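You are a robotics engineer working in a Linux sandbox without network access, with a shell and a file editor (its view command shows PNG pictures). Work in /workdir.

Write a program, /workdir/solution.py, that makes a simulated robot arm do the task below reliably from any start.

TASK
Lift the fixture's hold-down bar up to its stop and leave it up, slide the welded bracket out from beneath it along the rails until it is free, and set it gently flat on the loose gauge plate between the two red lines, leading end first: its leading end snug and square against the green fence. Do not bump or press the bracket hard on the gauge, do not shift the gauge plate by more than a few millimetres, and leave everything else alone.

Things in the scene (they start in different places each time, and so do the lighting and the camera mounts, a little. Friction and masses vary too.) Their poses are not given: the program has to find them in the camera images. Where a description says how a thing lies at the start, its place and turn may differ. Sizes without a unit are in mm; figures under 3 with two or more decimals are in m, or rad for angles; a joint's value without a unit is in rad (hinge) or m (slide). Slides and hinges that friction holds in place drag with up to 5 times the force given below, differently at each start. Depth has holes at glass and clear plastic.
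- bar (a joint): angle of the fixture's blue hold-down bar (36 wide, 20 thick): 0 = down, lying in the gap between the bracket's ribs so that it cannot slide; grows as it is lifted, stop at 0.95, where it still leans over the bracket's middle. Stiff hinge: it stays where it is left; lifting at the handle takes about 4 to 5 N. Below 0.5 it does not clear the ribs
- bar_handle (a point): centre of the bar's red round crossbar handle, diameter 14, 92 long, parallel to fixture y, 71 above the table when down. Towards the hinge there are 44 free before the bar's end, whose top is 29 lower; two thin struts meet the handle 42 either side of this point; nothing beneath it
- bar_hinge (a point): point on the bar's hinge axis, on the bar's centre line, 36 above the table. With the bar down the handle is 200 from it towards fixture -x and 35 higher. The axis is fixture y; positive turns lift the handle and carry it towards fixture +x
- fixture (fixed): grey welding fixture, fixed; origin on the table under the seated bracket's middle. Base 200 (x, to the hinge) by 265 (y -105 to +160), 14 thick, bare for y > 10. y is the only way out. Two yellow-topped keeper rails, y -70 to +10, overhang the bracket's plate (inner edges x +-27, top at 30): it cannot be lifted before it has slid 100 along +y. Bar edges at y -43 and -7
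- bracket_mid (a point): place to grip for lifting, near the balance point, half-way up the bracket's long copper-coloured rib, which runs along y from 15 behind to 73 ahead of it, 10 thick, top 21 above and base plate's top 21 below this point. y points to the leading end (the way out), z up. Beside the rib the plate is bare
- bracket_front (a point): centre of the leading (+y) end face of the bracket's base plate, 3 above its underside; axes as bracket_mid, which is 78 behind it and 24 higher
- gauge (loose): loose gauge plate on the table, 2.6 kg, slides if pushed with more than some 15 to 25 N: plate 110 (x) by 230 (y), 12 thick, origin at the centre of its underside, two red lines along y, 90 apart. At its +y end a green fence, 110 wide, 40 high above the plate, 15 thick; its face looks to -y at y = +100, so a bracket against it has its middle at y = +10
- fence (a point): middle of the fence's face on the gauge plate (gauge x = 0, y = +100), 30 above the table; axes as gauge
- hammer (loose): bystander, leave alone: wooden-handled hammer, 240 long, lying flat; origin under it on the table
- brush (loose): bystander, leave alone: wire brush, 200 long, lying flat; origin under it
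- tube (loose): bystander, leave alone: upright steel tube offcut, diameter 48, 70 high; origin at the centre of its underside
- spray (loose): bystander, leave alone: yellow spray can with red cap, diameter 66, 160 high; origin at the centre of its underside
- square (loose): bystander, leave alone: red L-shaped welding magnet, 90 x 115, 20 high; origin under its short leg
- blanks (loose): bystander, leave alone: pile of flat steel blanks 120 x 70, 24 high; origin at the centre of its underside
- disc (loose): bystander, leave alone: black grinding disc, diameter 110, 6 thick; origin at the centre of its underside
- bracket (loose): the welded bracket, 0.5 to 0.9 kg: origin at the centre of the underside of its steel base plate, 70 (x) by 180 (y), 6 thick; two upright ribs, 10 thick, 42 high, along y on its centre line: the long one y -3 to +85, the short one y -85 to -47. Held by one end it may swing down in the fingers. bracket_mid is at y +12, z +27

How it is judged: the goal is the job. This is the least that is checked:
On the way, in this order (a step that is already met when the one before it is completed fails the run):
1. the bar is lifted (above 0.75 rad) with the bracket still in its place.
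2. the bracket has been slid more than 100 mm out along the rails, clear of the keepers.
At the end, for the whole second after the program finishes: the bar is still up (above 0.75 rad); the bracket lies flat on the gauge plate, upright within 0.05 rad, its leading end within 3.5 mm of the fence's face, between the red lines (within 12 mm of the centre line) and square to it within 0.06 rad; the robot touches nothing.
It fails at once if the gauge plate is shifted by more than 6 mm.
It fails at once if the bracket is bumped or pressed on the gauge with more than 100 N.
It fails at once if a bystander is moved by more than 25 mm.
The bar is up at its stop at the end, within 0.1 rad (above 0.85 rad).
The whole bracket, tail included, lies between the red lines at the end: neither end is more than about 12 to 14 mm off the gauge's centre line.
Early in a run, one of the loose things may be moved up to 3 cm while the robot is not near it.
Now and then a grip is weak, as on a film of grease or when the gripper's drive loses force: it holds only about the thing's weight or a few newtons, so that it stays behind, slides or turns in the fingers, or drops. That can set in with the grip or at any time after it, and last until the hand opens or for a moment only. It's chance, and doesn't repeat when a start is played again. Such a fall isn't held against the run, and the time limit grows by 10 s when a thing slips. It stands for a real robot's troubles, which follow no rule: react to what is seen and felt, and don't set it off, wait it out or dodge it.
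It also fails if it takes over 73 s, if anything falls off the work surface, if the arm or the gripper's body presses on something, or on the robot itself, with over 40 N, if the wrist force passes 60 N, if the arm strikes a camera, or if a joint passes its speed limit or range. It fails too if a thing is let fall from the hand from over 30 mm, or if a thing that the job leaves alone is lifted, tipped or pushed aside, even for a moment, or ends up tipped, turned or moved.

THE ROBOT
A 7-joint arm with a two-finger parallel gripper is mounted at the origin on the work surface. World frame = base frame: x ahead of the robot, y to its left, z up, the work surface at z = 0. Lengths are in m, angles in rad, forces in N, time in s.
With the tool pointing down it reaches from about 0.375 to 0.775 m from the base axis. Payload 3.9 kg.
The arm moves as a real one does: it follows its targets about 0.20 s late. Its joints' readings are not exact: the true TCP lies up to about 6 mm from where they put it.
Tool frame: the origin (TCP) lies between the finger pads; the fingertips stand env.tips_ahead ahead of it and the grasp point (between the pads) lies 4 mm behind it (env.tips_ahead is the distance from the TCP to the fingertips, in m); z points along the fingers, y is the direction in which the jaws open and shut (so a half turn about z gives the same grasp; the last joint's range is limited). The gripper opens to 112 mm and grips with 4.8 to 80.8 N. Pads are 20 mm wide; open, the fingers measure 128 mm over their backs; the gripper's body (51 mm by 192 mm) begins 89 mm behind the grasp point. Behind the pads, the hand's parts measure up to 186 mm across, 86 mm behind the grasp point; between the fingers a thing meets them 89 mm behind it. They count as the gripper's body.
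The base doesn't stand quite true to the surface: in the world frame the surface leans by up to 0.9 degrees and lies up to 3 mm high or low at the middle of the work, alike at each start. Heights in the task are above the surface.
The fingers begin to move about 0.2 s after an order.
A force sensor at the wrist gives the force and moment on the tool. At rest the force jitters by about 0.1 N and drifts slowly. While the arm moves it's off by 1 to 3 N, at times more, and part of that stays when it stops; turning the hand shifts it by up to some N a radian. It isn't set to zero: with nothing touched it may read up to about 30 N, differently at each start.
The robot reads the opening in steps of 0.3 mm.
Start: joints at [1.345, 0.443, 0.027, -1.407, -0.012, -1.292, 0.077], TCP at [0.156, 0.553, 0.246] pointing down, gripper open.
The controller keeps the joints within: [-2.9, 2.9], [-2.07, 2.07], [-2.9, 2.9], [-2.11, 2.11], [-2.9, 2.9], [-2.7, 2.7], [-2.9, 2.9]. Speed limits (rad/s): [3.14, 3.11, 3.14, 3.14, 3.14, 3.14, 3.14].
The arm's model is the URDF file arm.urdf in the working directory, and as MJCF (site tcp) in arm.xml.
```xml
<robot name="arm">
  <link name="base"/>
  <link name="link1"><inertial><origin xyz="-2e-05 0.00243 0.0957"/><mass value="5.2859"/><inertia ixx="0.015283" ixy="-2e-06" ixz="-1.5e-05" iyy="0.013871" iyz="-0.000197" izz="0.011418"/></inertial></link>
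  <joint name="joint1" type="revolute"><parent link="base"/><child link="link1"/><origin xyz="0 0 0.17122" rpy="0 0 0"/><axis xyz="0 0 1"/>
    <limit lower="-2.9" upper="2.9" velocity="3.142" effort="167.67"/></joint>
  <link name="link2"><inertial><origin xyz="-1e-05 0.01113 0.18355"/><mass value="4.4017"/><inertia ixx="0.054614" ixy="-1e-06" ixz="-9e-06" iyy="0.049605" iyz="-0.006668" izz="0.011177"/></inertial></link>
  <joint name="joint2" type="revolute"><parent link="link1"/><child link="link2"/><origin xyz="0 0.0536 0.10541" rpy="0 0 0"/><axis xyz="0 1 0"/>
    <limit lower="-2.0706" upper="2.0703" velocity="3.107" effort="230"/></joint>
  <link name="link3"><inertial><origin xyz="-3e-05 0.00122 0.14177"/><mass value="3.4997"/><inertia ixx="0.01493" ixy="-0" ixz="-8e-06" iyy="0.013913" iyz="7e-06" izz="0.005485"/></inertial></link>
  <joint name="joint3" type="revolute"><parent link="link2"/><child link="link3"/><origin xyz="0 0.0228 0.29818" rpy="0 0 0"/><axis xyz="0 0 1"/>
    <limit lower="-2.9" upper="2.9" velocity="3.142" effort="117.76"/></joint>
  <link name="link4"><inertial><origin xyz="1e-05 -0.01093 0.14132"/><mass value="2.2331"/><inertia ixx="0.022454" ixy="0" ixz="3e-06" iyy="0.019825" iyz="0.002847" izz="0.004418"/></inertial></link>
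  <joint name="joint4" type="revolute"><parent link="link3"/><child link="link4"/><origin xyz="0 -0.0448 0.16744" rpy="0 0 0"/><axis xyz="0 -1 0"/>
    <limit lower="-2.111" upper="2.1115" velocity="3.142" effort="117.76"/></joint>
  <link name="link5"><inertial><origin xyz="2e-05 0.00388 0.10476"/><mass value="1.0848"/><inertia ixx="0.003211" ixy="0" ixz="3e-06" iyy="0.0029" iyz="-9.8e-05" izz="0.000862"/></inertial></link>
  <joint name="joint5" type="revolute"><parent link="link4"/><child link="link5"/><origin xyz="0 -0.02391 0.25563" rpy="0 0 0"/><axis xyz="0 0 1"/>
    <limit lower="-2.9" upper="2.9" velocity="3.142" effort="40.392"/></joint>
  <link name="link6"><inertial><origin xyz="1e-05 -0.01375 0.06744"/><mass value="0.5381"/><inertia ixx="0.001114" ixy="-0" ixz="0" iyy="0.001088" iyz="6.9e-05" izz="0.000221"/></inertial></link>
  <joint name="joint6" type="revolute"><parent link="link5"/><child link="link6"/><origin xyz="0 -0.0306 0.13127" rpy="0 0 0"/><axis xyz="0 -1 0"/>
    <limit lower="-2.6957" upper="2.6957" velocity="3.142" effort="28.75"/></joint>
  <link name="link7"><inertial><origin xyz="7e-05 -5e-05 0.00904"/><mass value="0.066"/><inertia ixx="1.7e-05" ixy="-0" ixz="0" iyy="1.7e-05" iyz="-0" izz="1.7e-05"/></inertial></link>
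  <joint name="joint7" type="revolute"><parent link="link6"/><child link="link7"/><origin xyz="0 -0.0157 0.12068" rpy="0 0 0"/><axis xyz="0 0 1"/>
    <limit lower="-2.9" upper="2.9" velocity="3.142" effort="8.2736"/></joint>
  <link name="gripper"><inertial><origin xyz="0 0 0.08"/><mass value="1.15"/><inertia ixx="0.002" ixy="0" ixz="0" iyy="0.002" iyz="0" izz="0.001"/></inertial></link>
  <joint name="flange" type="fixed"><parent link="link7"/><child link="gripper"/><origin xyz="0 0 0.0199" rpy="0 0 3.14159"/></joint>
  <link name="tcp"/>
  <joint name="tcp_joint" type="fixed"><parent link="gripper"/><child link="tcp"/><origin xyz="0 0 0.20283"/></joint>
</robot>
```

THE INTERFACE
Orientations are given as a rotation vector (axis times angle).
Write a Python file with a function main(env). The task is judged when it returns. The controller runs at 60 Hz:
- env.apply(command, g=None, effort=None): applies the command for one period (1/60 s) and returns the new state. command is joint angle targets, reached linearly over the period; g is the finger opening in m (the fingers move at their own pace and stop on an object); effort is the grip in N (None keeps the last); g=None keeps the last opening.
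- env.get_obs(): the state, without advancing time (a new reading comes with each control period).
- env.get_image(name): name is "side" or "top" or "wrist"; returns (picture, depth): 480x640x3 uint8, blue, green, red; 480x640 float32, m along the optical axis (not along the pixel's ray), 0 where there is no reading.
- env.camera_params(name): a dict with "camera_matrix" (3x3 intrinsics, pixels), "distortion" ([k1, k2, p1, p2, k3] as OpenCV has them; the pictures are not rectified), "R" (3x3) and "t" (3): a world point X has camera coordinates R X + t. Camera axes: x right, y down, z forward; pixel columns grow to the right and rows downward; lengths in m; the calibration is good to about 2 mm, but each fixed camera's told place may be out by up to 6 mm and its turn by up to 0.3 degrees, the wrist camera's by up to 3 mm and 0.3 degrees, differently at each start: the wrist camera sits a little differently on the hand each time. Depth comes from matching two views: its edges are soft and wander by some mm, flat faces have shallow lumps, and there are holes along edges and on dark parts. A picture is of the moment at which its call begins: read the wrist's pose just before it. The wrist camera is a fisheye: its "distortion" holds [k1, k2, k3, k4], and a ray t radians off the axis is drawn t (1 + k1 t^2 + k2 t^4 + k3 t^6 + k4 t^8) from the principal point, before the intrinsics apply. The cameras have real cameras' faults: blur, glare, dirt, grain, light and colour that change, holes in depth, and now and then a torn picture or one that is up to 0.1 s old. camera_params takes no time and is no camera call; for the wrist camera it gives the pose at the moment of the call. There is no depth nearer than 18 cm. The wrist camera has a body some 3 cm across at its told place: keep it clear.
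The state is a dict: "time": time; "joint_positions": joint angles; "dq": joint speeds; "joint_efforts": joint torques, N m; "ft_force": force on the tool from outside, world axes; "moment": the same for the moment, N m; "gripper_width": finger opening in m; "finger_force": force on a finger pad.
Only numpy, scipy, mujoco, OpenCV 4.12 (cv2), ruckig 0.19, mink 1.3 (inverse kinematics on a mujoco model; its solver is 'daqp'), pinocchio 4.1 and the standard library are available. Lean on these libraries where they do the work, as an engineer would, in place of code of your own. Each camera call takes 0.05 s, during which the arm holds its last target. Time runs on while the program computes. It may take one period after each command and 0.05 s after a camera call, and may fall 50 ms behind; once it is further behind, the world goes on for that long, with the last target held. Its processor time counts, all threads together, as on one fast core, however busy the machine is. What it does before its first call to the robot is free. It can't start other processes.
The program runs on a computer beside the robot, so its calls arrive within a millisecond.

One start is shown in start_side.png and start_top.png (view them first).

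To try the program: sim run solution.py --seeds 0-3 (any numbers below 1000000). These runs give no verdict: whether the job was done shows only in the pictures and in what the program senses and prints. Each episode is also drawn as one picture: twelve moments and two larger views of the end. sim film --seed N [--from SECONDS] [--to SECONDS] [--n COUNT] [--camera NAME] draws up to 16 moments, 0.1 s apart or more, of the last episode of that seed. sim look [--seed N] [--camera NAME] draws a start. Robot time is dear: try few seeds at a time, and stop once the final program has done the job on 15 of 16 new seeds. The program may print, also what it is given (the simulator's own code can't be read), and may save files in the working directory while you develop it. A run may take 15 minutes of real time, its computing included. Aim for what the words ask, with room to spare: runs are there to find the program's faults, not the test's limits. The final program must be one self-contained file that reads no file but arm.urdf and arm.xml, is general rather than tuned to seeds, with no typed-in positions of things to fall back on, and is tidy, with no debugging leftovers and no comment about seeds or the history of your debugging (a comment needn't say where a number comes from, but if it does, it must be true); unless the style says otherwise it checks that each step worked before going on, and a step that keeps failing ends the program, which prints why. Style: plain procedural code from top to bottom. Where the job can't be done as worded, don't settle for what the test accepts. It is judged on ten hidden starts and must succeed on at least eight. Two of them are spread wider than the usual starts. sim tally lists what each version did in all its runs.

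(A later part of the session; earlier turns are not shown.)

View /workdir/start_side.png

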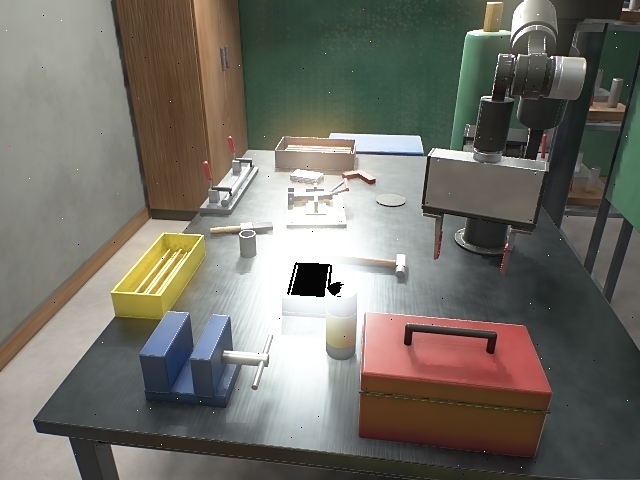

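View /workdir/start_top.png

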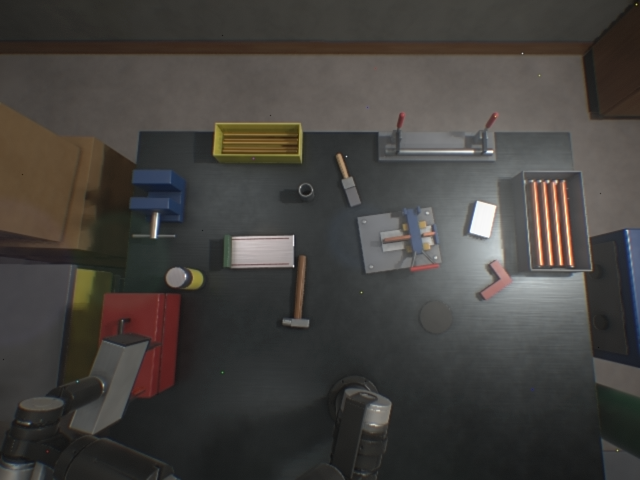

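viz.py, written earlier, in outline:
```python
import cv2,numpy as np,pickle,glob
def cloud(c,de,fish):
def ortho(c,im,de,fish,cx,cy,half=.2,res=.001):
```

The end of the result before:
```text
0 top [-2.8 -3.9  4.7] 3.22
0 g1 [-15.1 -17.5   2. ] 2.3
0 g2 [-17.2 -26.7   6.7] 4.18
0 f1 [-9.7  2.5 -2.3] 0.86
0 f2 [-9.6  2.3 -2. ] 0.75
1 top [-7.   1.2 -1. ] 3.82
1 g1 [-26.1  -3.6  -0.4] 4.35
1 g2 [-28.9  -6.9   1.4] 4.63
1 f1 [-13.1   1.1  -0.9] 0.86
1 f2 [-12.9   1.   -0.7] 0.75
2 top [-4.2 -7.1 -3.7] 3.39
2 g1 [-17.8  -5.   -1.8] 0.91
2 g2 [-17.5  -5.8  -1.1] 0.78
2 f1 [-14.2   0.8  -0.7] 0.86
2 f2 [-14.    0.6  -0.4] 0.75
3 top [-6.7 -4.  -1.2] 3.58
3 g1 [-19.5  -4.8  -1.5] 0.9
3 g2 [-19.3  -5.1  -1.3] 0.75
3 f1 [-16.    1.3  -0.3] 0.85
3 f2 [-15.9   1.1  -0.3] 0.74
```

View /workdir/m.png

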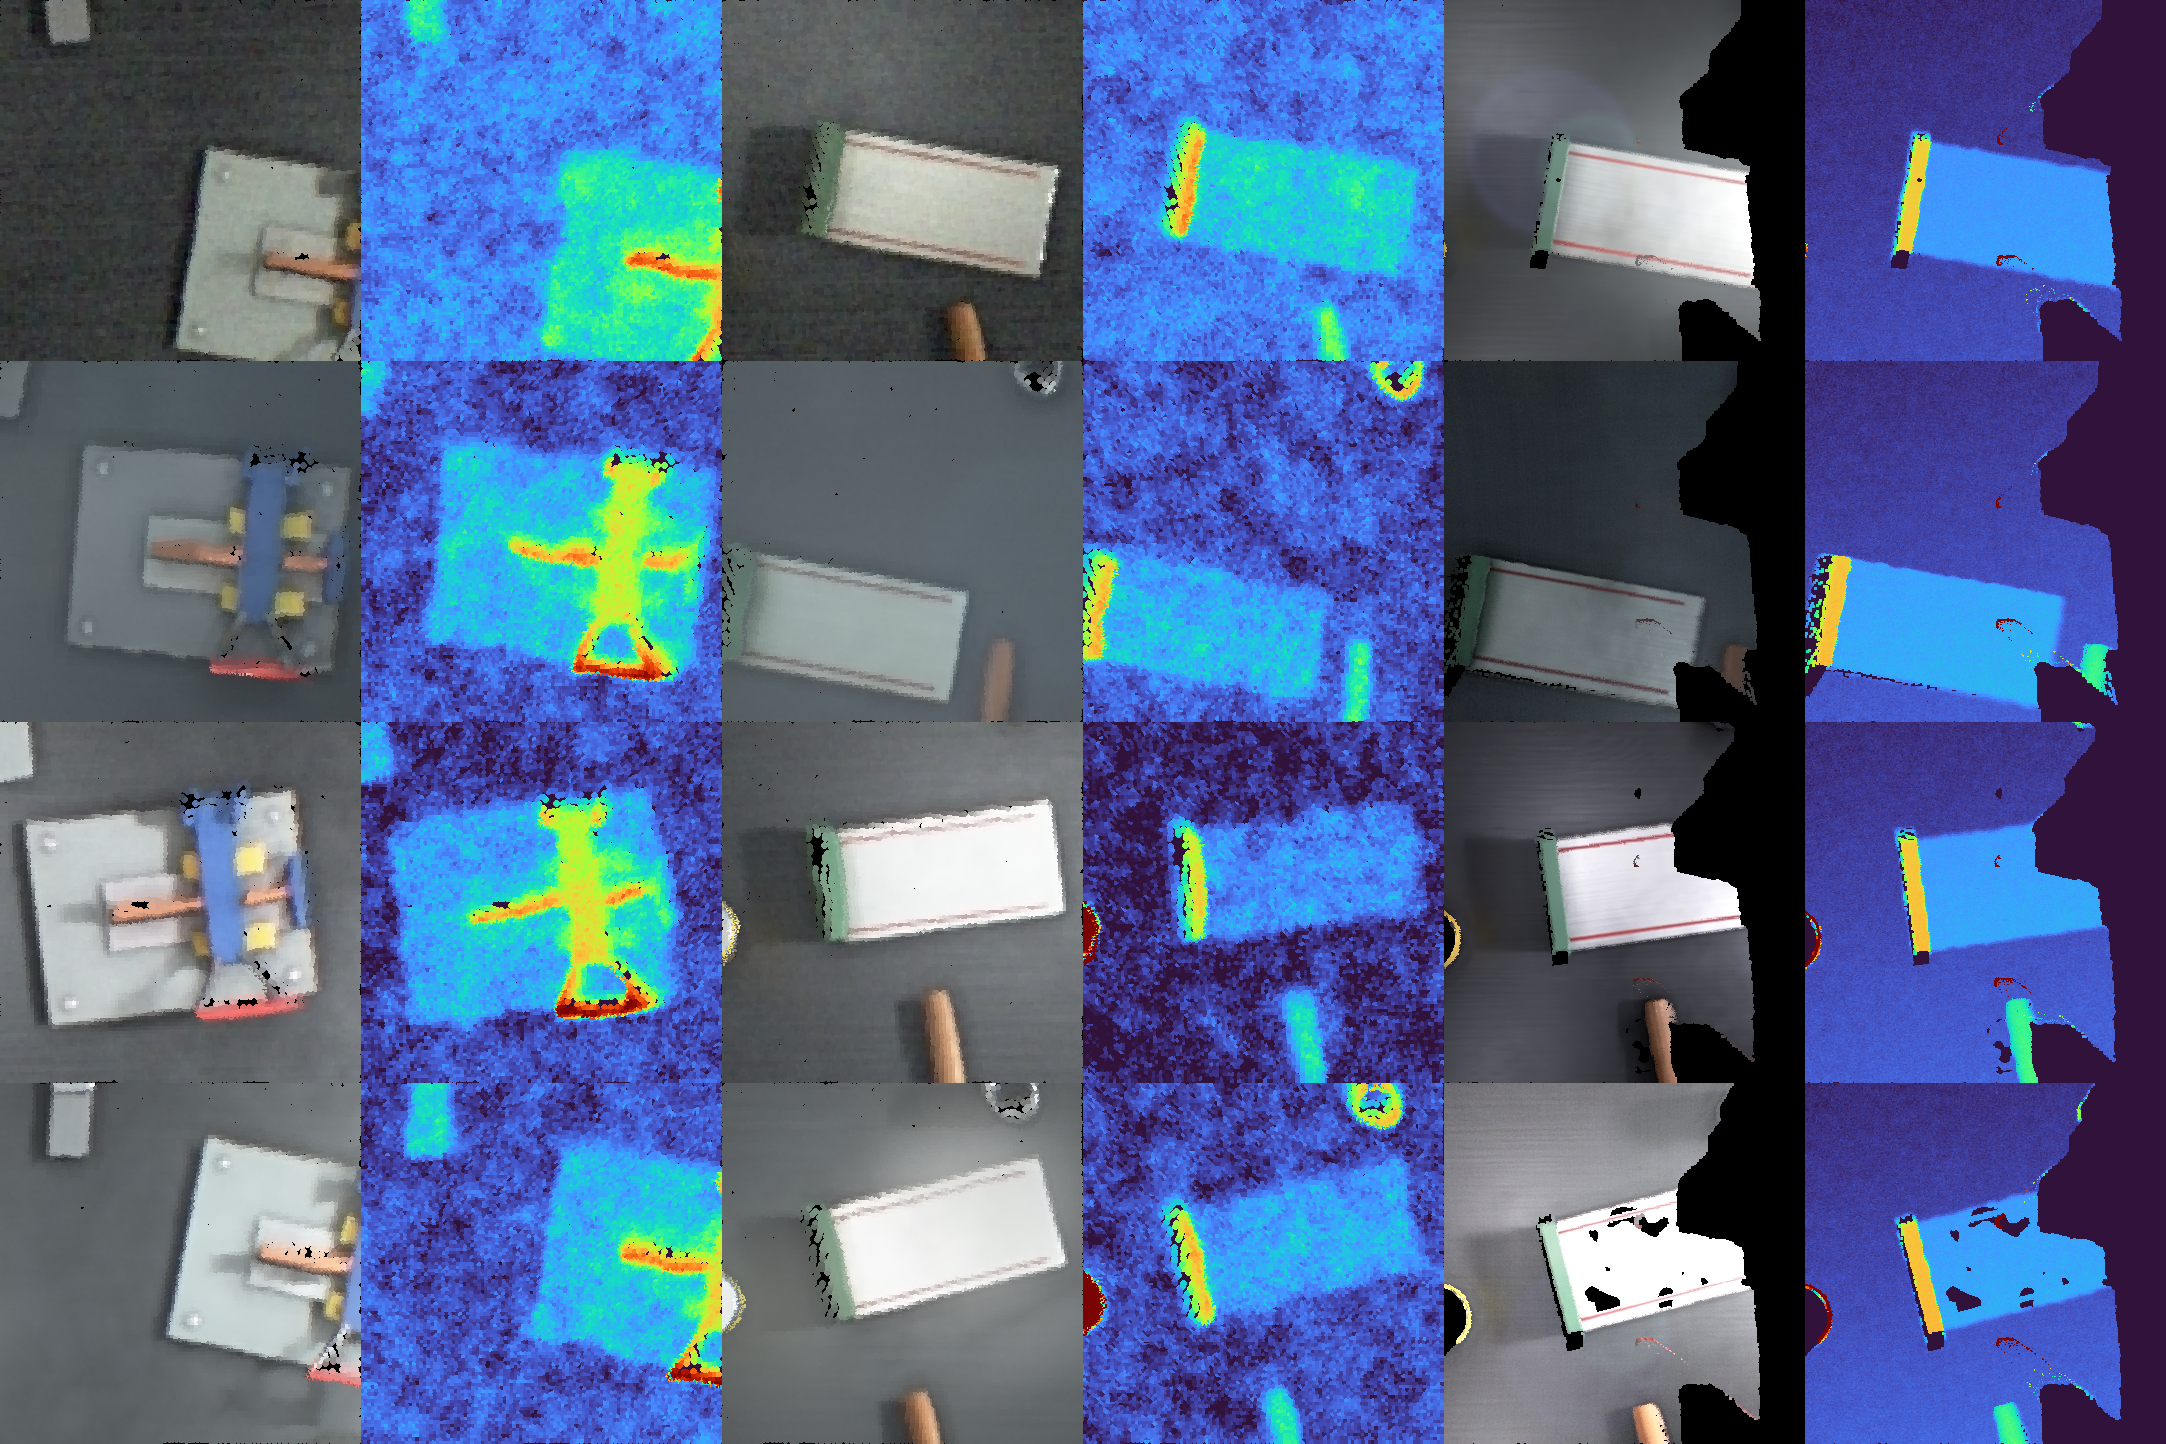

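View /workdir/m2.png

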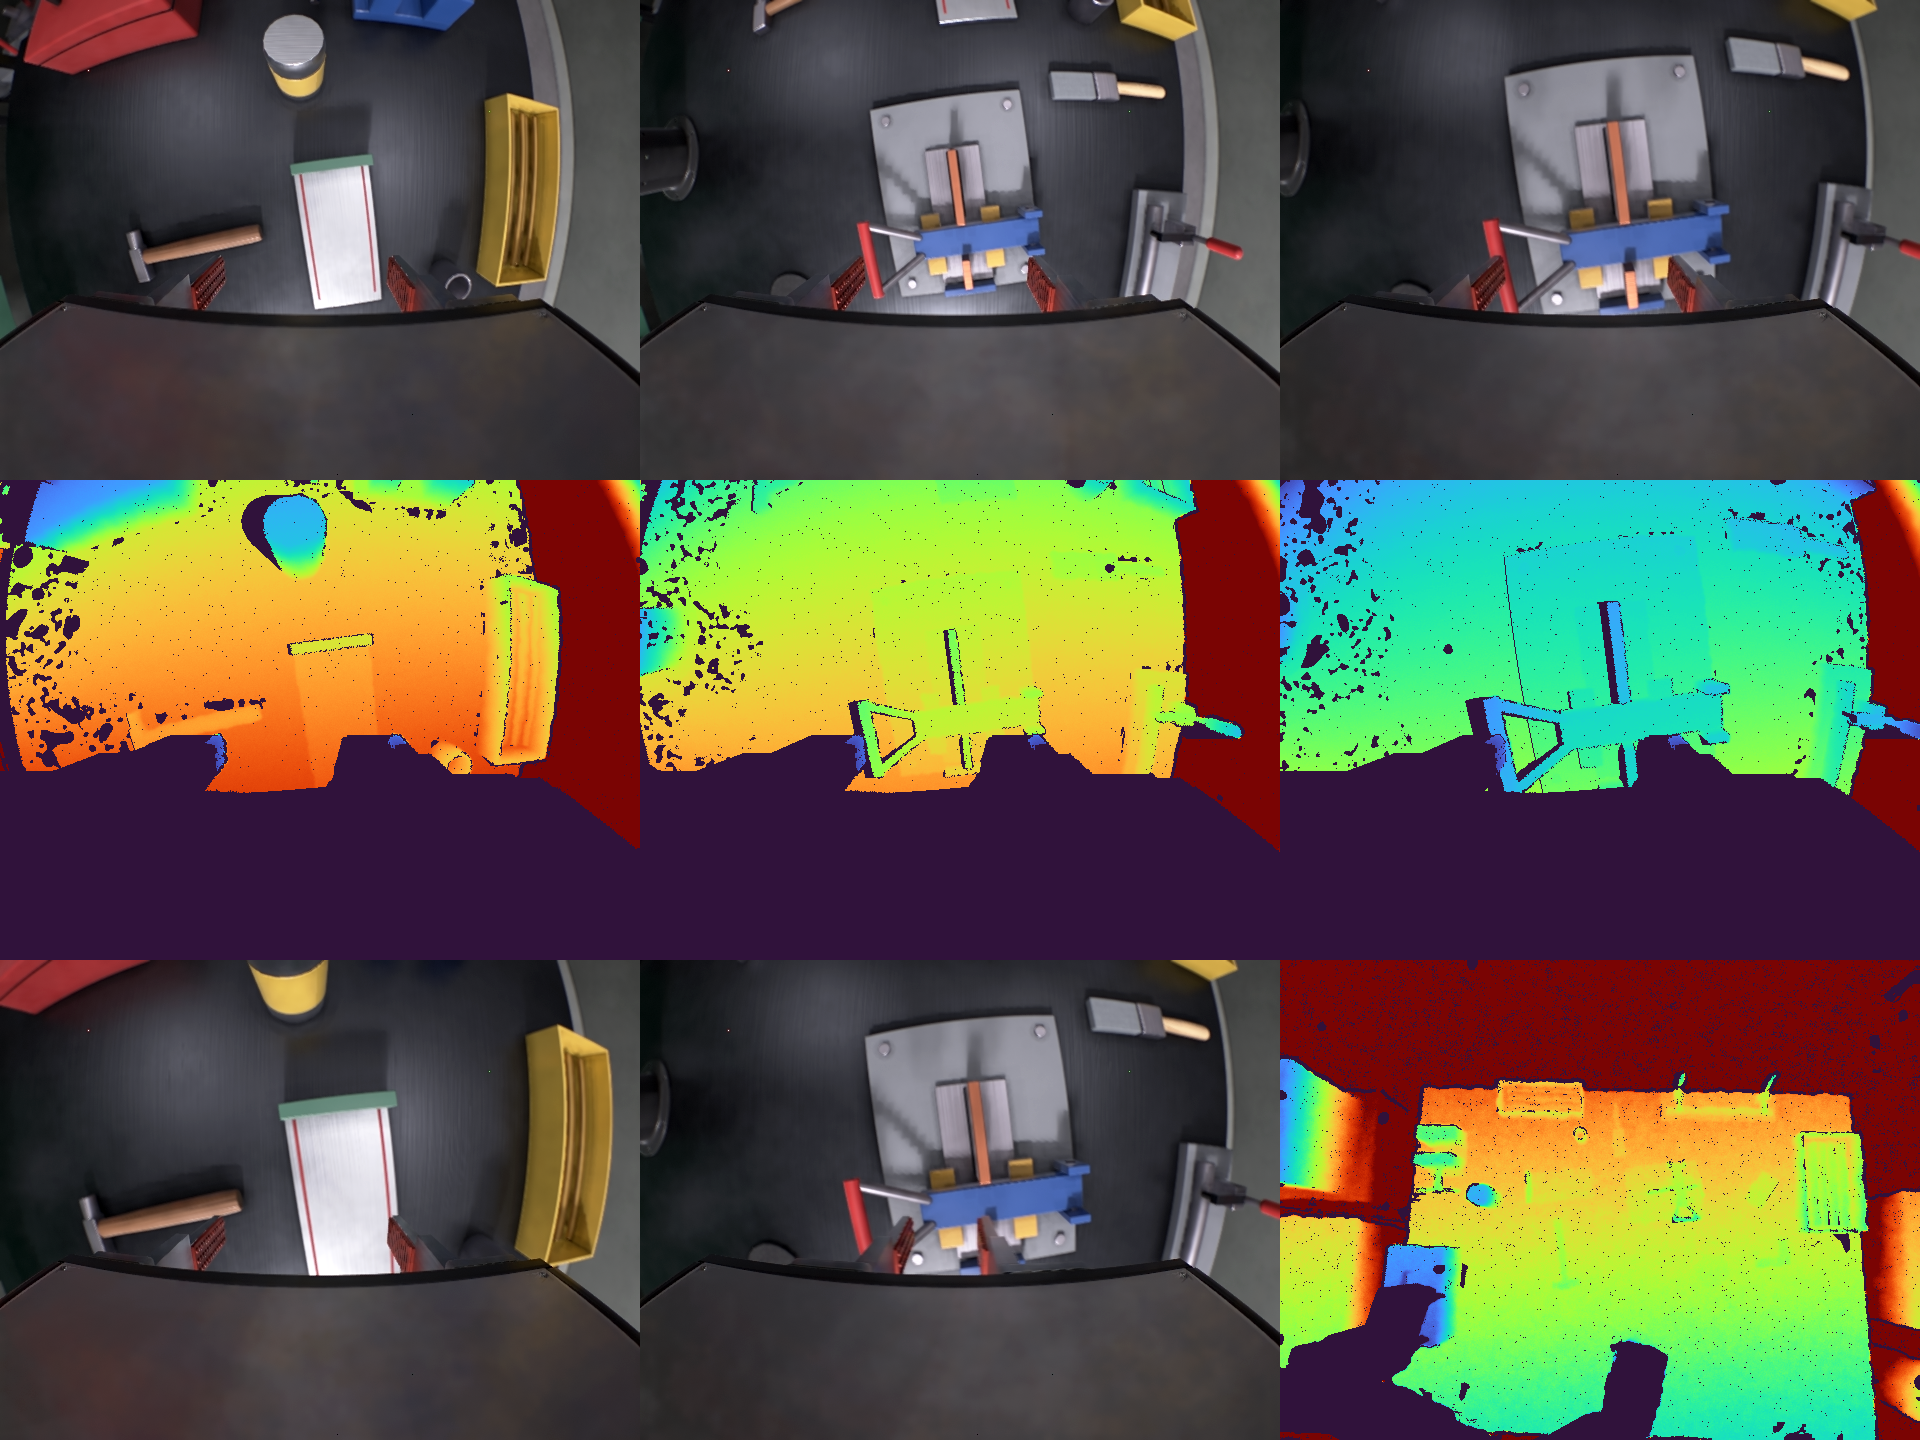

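```bash
cd /workdir; cat > meas.py <<'E'
from viz import *
np.set_printoptions(precision=1,suppress=True,linewidth=200)
D=pickle.load(open(sorted(glob.glob('data/p1*'))[2],'rb'))
ims=[]
for key in ('f1','f2'):
    c,im,de,_=D[key]; P=cloud(c,de,True); ok=(de>0)&(abs(P[...,0]-.55)<.2)&(abs(P[...,1]+.08)<.22); p=P[ok]; col=im[ok]
    w=abs(p[:,2])<.004; A=np.c_[p[:,:2],np.ones(len(p))]
    for _ in range(5):
        s=np.linalg.lstsq(A[w],p[w,2],rcond=None)[0]; w=abs(p[:,2]-A@s)<.002
    n=np.r_[-s[:2],1]; n/=np.linalg.norm(n); ex=np.cross([0,1,0],n); ex/=np.linalg.norm(ex); R=np.c_[ex,np.cross(n,ex),n]
    p=(p-[0,0,s[2]])@R*1000
    G=np.zeros((1200,1200),'u1'); b=(p[:,2]>10)&(p[:,2]<18); G[(p[b,1]+600).astype(int),p[b,0].astype(int)]=1
    G=cv2.morphologyEx(G,cv2.MORPH_CLOSE,np.ones((45,45),'u1')); nn,l,st,_=cv2.connectedComponentsWithStats(G); k=1+st[1:,4].argmax()
    r=cv2.minAreaRect(np.argwhere(l==k)[:,::-1].astype('f4')); print(r)
    a=np.radians((r[2]+45)%90-45); Rz=np.array([[np.cos(a),-np.sin(a)],[np.sin(a),np.cos(a)]])
    p[:,:2]=(p[:,:2]-[r[0][0],r[0][1]-600])@Rz
    b=(p[:,2]>11)&(p[:,2]<17)&(abs(p[:,0])<80)&(p[:,1]<150); p[:,1]+=160-np.percentile(p[b,1],99.7)
    b=(p[:,2]>58)&(p[:,2]<66)&(abs(p[:,0])<30)&(p[:,1]>0); print('rib x',np.median(p[b,0]),np.median(p[b,2]), np.percentile(p[b,1],99.5)); p[:,0]-=np.median(p[b,0])
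    for mode in (0,1):
        I=np.zeros((960,900,3),'u1'); cc=col if mode else hc(p[:,2:3]/1000)[:,0]
        for i in np.argsort(p[:,2]): cv2.circle(I,(int(450+3*p[i,0]),int(560-3*p[i,1])),3,cc[i].tolist(),-1)
        for g in range(-140,181,20):
            cv2.line(I,(450+3*g,0),(450+3*g,960),(255,255,255),1); cv2.line(I,(0,560-3*g),(900,560-3*g),(255,255,255),1)
            cv2.putText(I,str(g),(452+3*g,12),0,.4,(255,255,255)); cv2.putText(I,str(g),(0,558-3*g),0,.4,(255,255,255))
        ims.append(I)
    for nm,(x0,x1,y0,y1) in dict(bar=(-40,60,-35,-15),base=(-60,60,100,150),plate=(12,28,20,80),handle=(-130,-100,-40,-10),keep=(30,45,-3,6),cheek=(75,95,-5,3),stop=(-20,20,-99,-93)).items():
        b=(p[:,0]>x0)&(p[:,0]<x1)&(p[:,1]>y0)&(p[:,1]<y1)
        if b.any(): print(nm,np.percentile(p[b,2],[10,50,90]))
    b=(p[:,2]>72)&(abs(p[:,1]+25)<30)&(p[:,2]<85); print('handle x',np.percentile(p[b,0],[5,50,95]))
cv2.imwrite('m.png',np.vstack([np.hstack(ims[:2]),np.hstack(ims[2:])]))
L=D['log']; 
s=(L[:,0]>5.85)&(L[:,0]<8.4); t=L[s,0]
for lag in (.16,.18,.2,.22,.24): print(lag,np.abs(np.interp(t-lag,L[:,0],L[:,2])-L[s,6]).max()*1000)
print(np.c_[L[s,0]*100,L[s,2]*1000,L[s,6]*1000,L[s,8:11]][::4])
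E
python3 meas.py
```

View /workdir/m.png

```text
((582.5499267578125, 509.1499938964844), (375.6151123046875, 300.8032531738281), 8.13010311126709)
rib x -26.92181264515809 62.06608180882553 85.08081716890618
bar [43.6 45.5 47.2]
base [12.9 14.1 15.2]
plate [19.2 20.2 21.3]
handle [-0.6  9.7 86.8]
keep [ 29.1  31.2 230.1]
cheek [23.2 56.9 59.8]
stop [23.8 33.8 35.2]
handle x [-115.6 -106.4  -92.6]
((597.7680053710938, 515.277099609375), (370.2424011230469, 269.3310546875), 13.769505500793457)
numpy/_core/fromnumeric.py:3860: RuntimeWarning: Mean of empty slice.
  return _methods._mean(a, axis=axis, dtype=dtype,
numpy/_core/_methods.py:144: RuntimeWarning: invalid value encountered in scalar divide
  ret = ret.dtype.type(ret / rcount)
Traceback (most recent call last):
  File "/workdir/meas.py", line 18, in <module>
    b=(p[:,2]>58)&(p[:,2]<66)&(abs(p[:,0])<30)&(p[:,1]>0); print('rib x',np.median(p[b,0]),np.median(p[b,2]), np.percentile(p[b,1],99.5)); p[:,0]-=np.median(p[b,0])
                                                                                                              ~~~~~~~~~~~~~^^^^^^^^^^^^^
IndexError: index -1 is out of bounds for axis 0 with size 0
```

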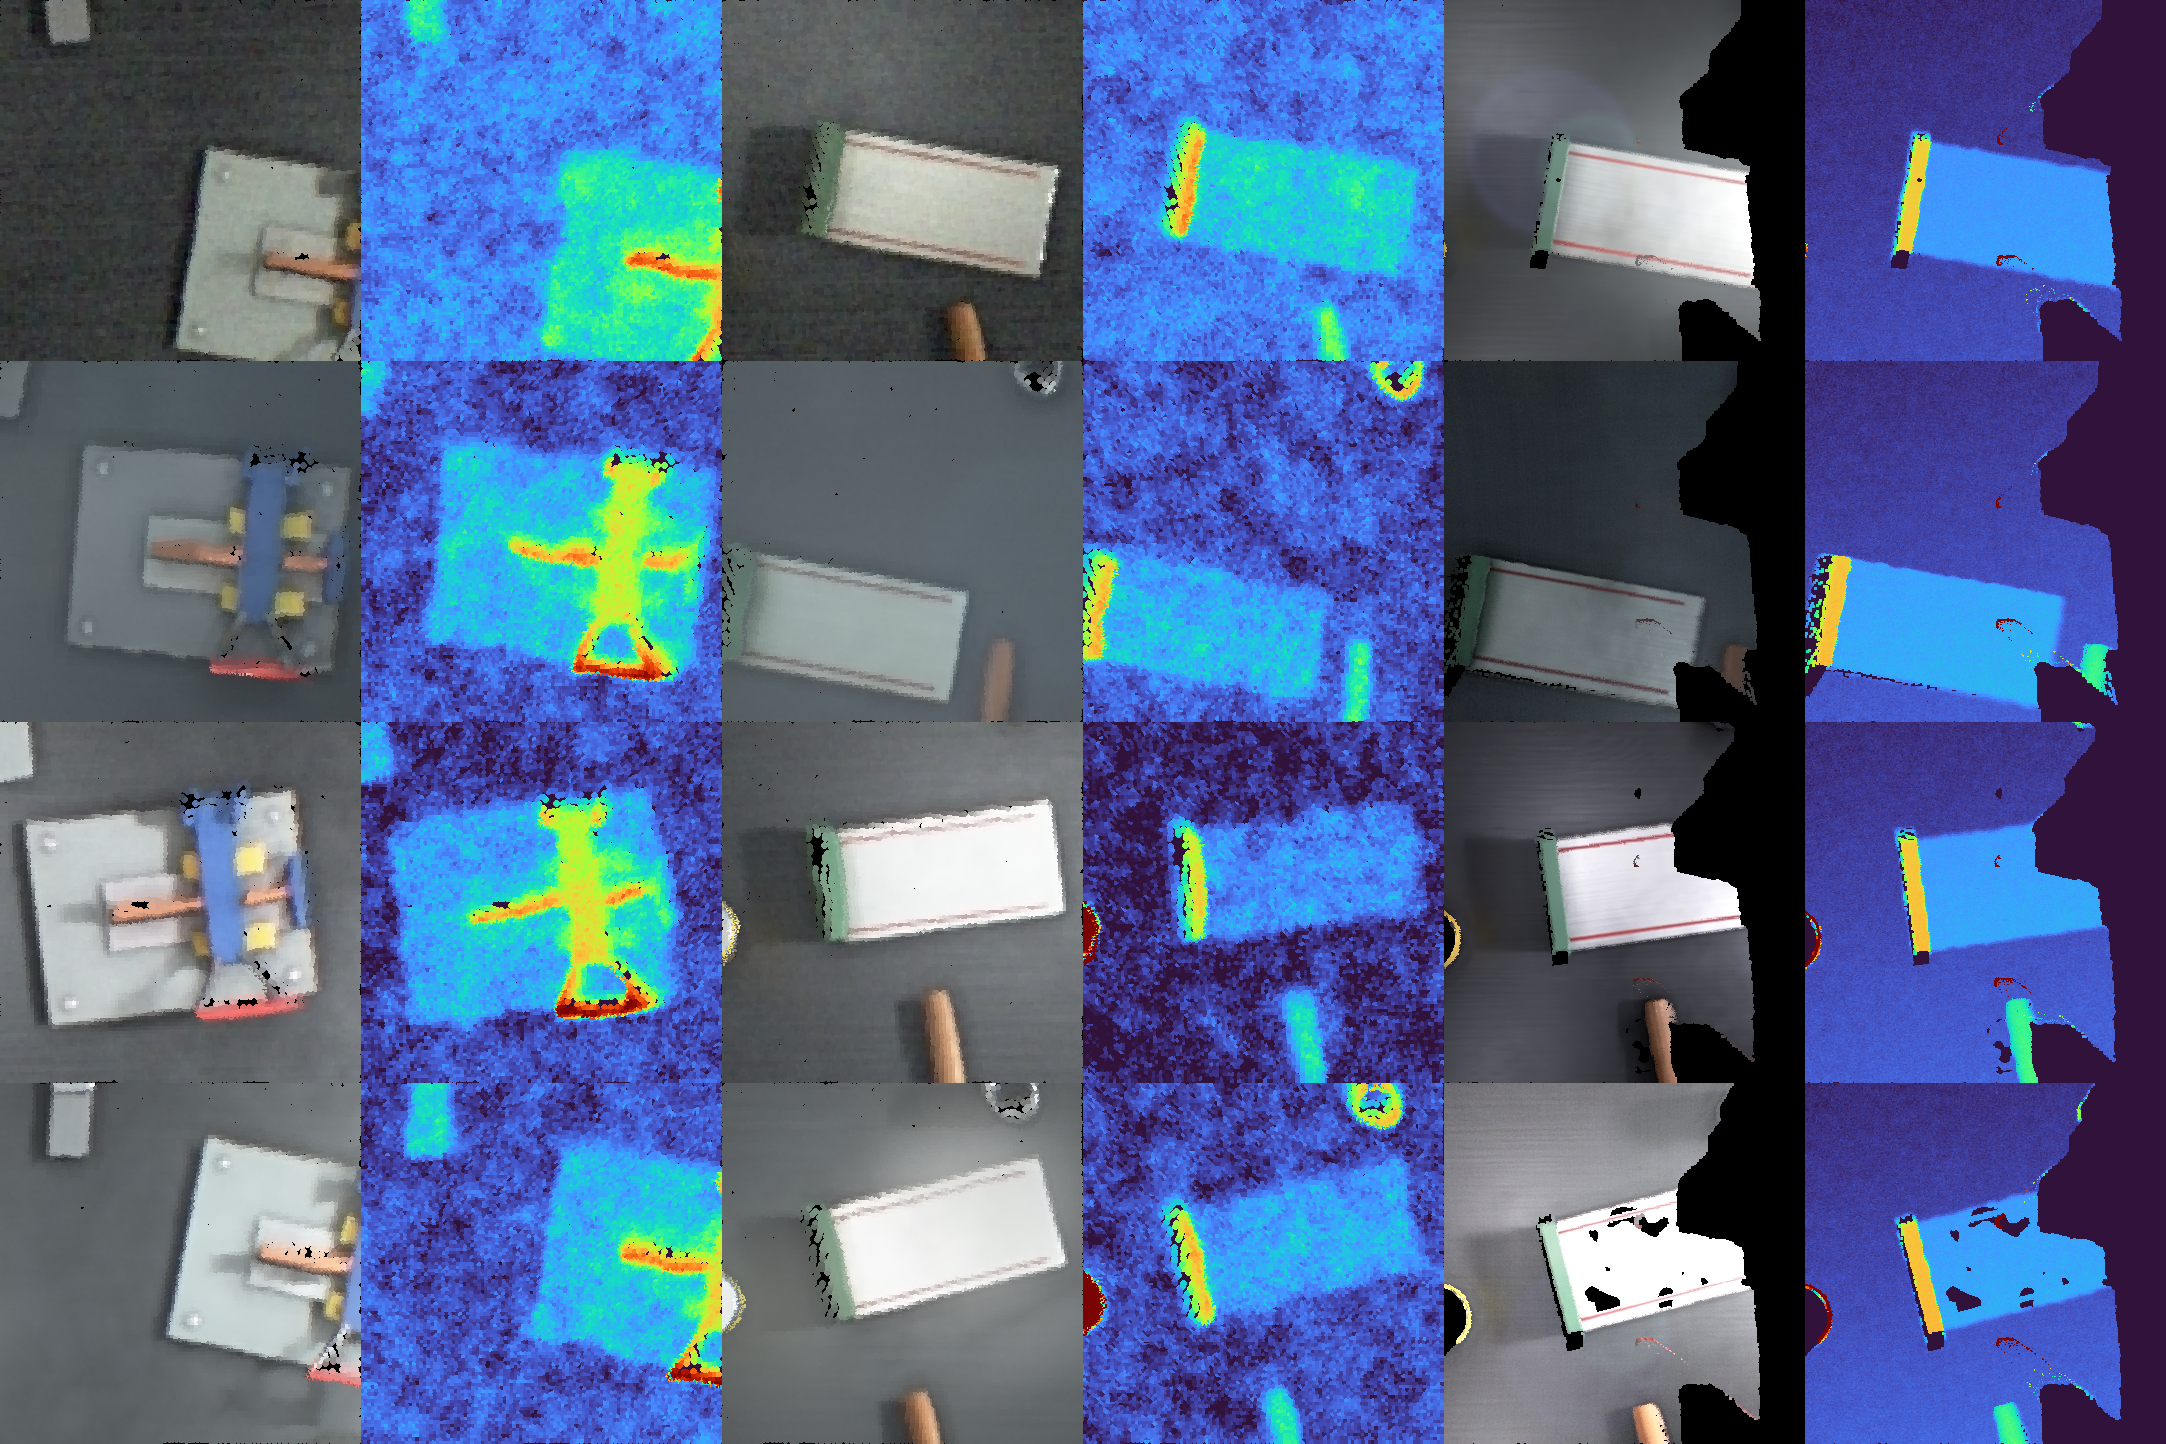

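```bash
cd /workdir; sed -i 's/(p\[:,2\]<18); G/(p[:,2]<18)\&(p[:,0]<690); G/; s/G=cv2.morphologyEx(G,cv2.MORPH_CLOSE,np.ones((45,45),.u1.));/G=cv2.morphologyEx(cv2.morphologyEx(G,cv2.MORPH_CLOSE,np.ones((3,3),"u1")),cv2.MORPH_OPEN,np.ones((5,5),"u1"));/' meas.py; python3 meas.py
```

View /workdir/m.png

```text
((549.2400512695312, 545.8200073242188), (201.24256896972656, 170.69557189941406), 8.130102157592773)
rib x -0.12841279603376354 62.10347447022355 85.14445762143369
bar [43.7 45.5 47.3]
base [12.9 14.1 15.2]
plate [19.2 20.3 21.3]
handle [-0.6  9.1 86.8]
keep [ 29.   30.9 228.6]
cheek [18.7 56.6 59.8]
stop [22.  33.8 35.2]
handle x [-114.6 -105.4  -91.6]
((550.2966918945312, 545.90771484375), (202.94027709960938, 170.4148712158203), 8.070232391357422)
rib x -0.9839270527997107 61.92591232247741 85.44585002923615
bar [43.7 45.7 47.7]
base [13.  14.1 15.1]
plate [19. 20. 21.]
handle [-0.9  0.6 85.8]
keep [29.7 30.5 31.2]
cheek [20.8 55.1 59.5]
stop [17.2 27.6 33.5]
handle x [-108.4 -104.7  -93.5]
0.16 11.453684370639678
0.18 6.003731962128903
0.2 6.699473386911875
0.22 12.548263572012496
0.24 18.916370940235293
[[ 586.7  280.   280.1    4.4    0.1    0.1]
 [ 593.3  279.7  280.1    4.4    0.2    0.1]
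 [ 600.   277.6  280.     4.     0.1    0. ]
 [ 606.7  272.   279.7    3.9    0.2    0.3]
 [ 613.3  262.   278.6    3.8    0.3    0.1]
 [ 620.   247.6  275.2    3.7    0.2   -0.1]
 [ 626.7  228.8  267.6    3.3    2.5   -0.6]
 [ 633.3  207.   256.1    3.1    1.7   -1.6]
 [ 640.   183.8  240.9    5.     2.6   -1.5]
 [ 646.7  160.4  222.4    4.2   -0.4   -0.3]
 [ 653.3  137.1  201.4    2.5    0.5   -0.1]
 [ 660.   113.8  179.3    4.4    0.1    2.7]
 [ 666.7   90.4  156.6    4.7    2.2   -0.6]
 [ 673.3   67.1  133.5    4.7    0.9    0.5]
 [ 680.    43.8  110.2    4.7    0.2   -0.9]
 [ 686.7   20.4   87.     4.6   -0.1   -1.3]
 [ 693.3   -2.9   63.7    4.8   -0.3   -0.4]
 [ 700.   -26.2   40.3    5.6    0.1   -0. ]
 [ 706.7  -49.6   16.9    4.4   -0.7    0.7]
 [ 713.3  -72.1   -6.4    5.8    0.6   -3.2]
 [ 720.   -92.   -29.5    3.8   -0.7   -0.9]
 [ 726.7 -107.9  -52.     4.1   -0.4   -1.2]
 [ 733.3 -119.3  -73.     2.5   -1.8    1.1]
 [ 740.  -126.3  -91.2    3.4   -0.8   -0.6]
 [ 746.7 -129.3 -105.9    4.6   -0.4    1.1]
 [ 753.3 -130.  -116.6    5.6   -1.7   -0. ]
 [ 760.  -130.  -123.3    3.7   -1.1    0.8]
 [ 766.7 -130.  -126.7    3.8   -0.9    0.7]
 [ 773.3 -130.  -128.1    4.1   -0.6    0.4]
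 [ 780.  -130.  -128.6    3.7   -0.6    0. ]
 [ 786.7 -130.  -128.8    3.9   -0.3    0.1]
 [ 793.3 -130.  -128.9    3.9   -0.     0.2]
 [ 800.  -130.  -129.1    3.9    0.1    0.1]
 [ 806.7 -130.  -129.2    4.1    0.     0.1]
 [ 813.3 -130.  -129.3    3.8   -0.2    0.1]
 [ 820.  -130.  -129.4    3.8   -0.2   -0.1]
 [ 826.7 -130.  -129.5    3.9   -0.1    0. ]
 [ 833.3 -130.  -129.6    4.1   -0.1   -0.1]]
```

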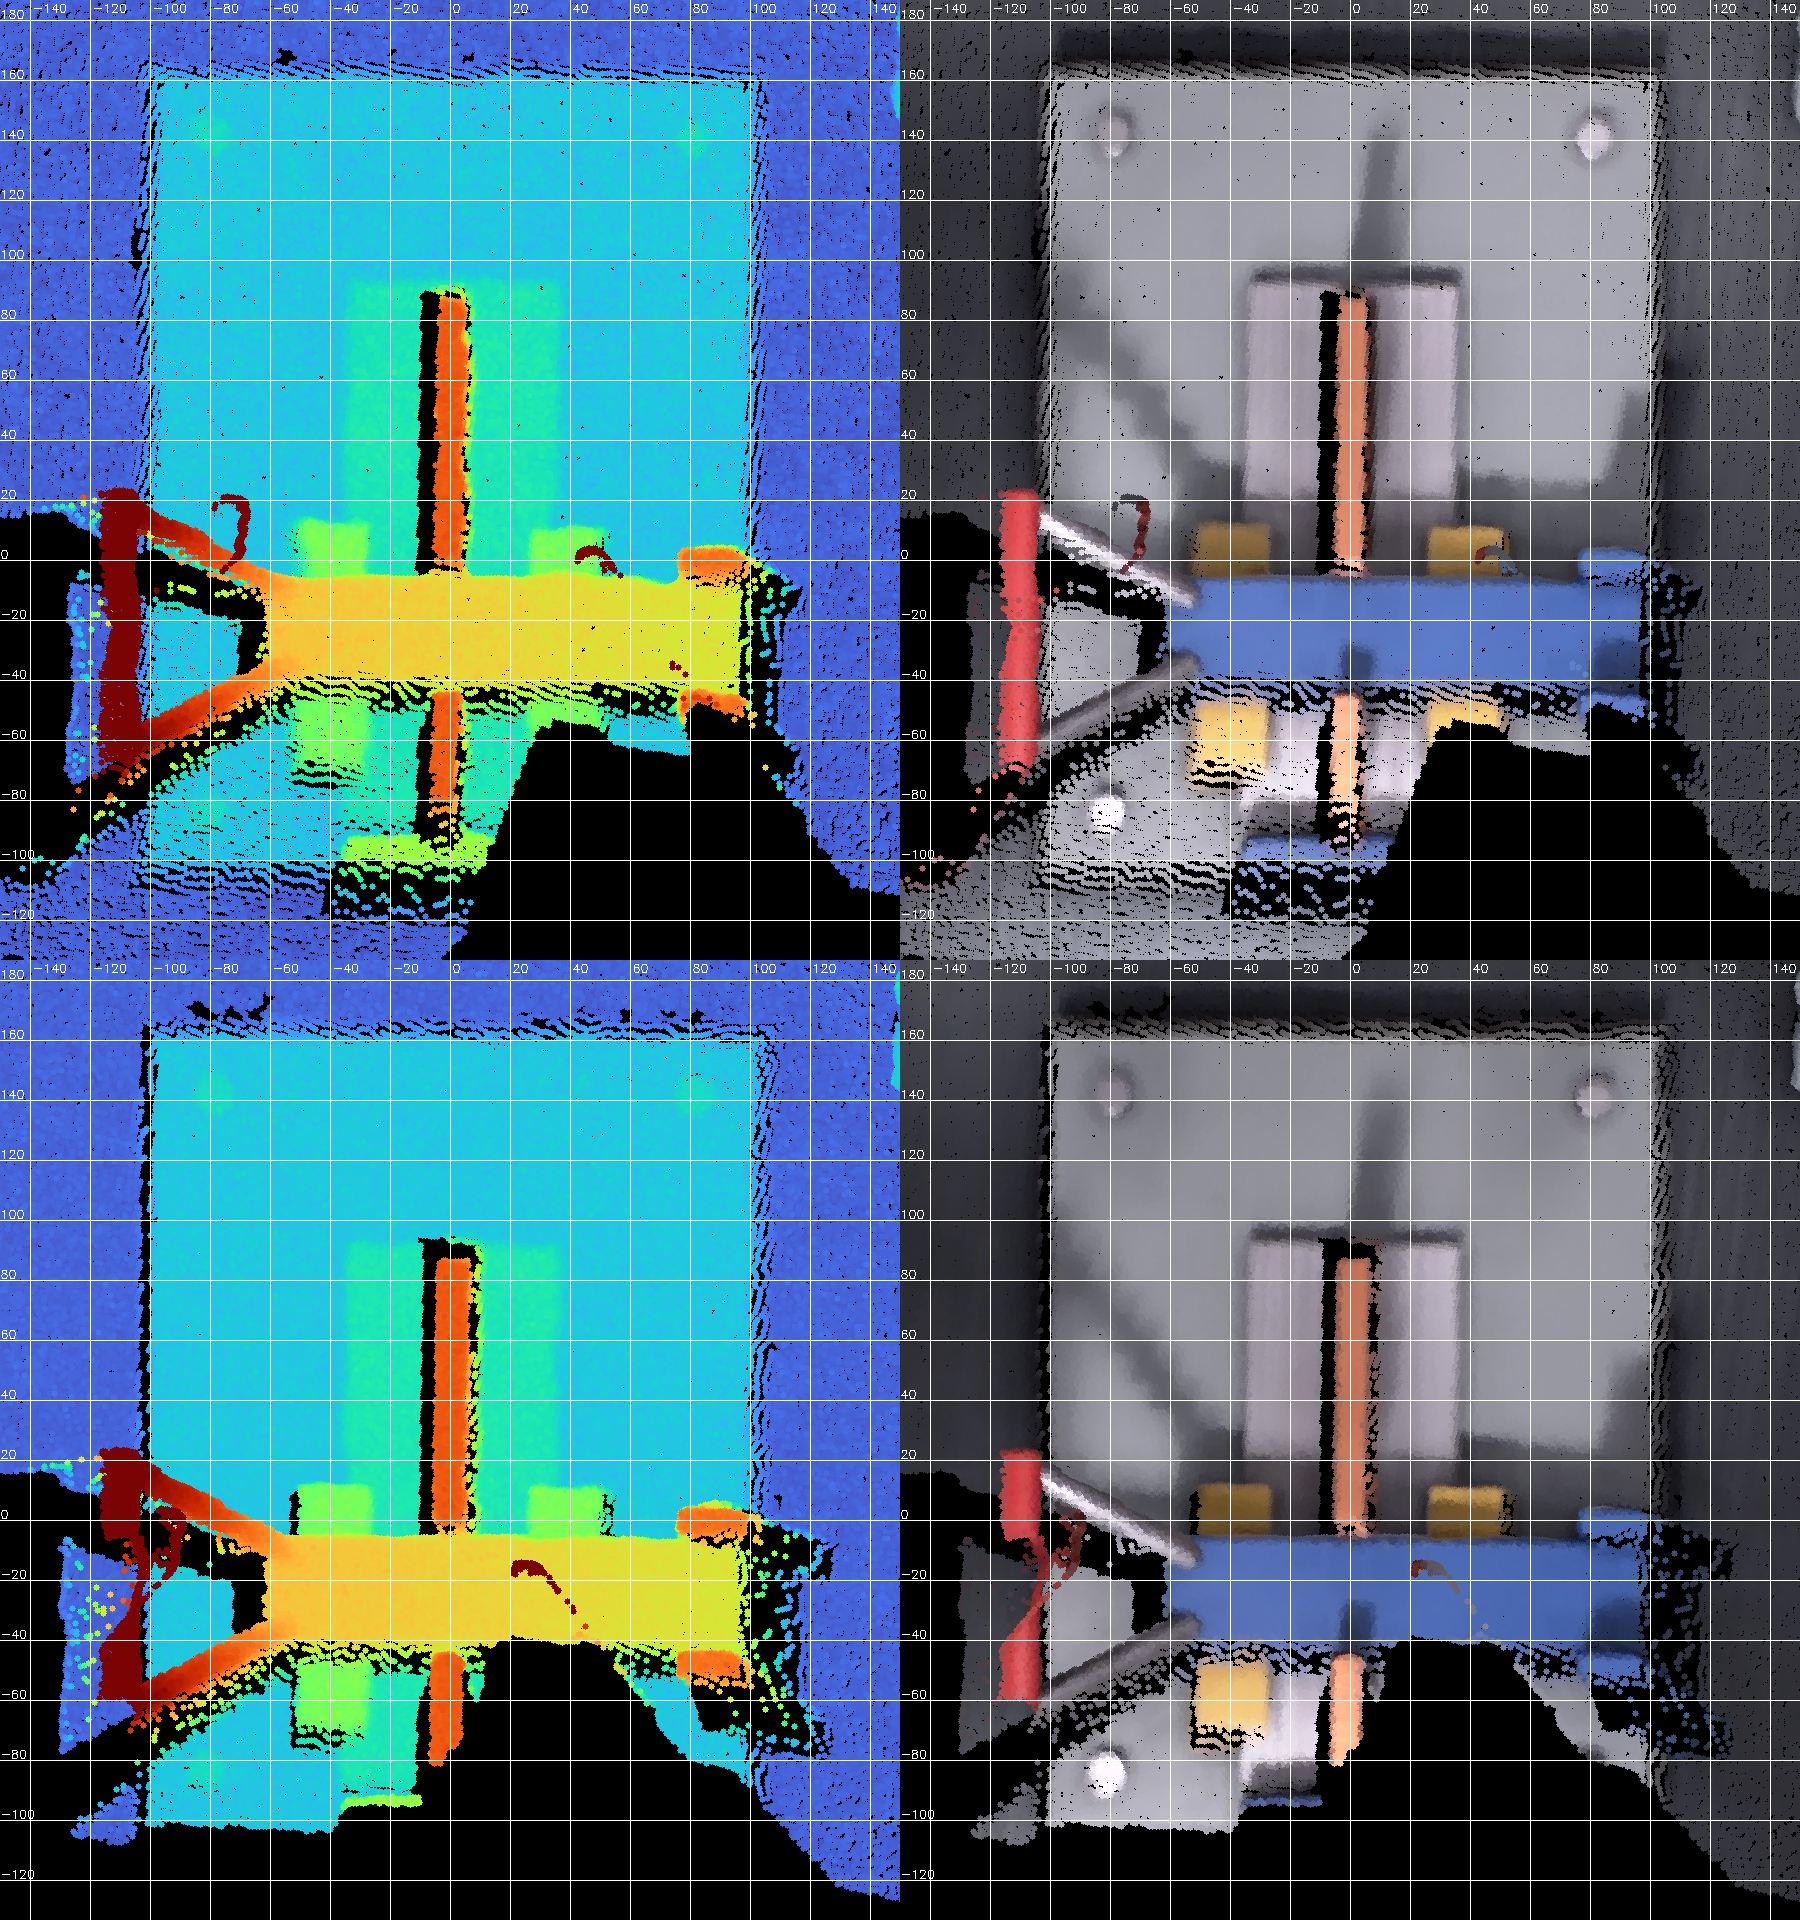

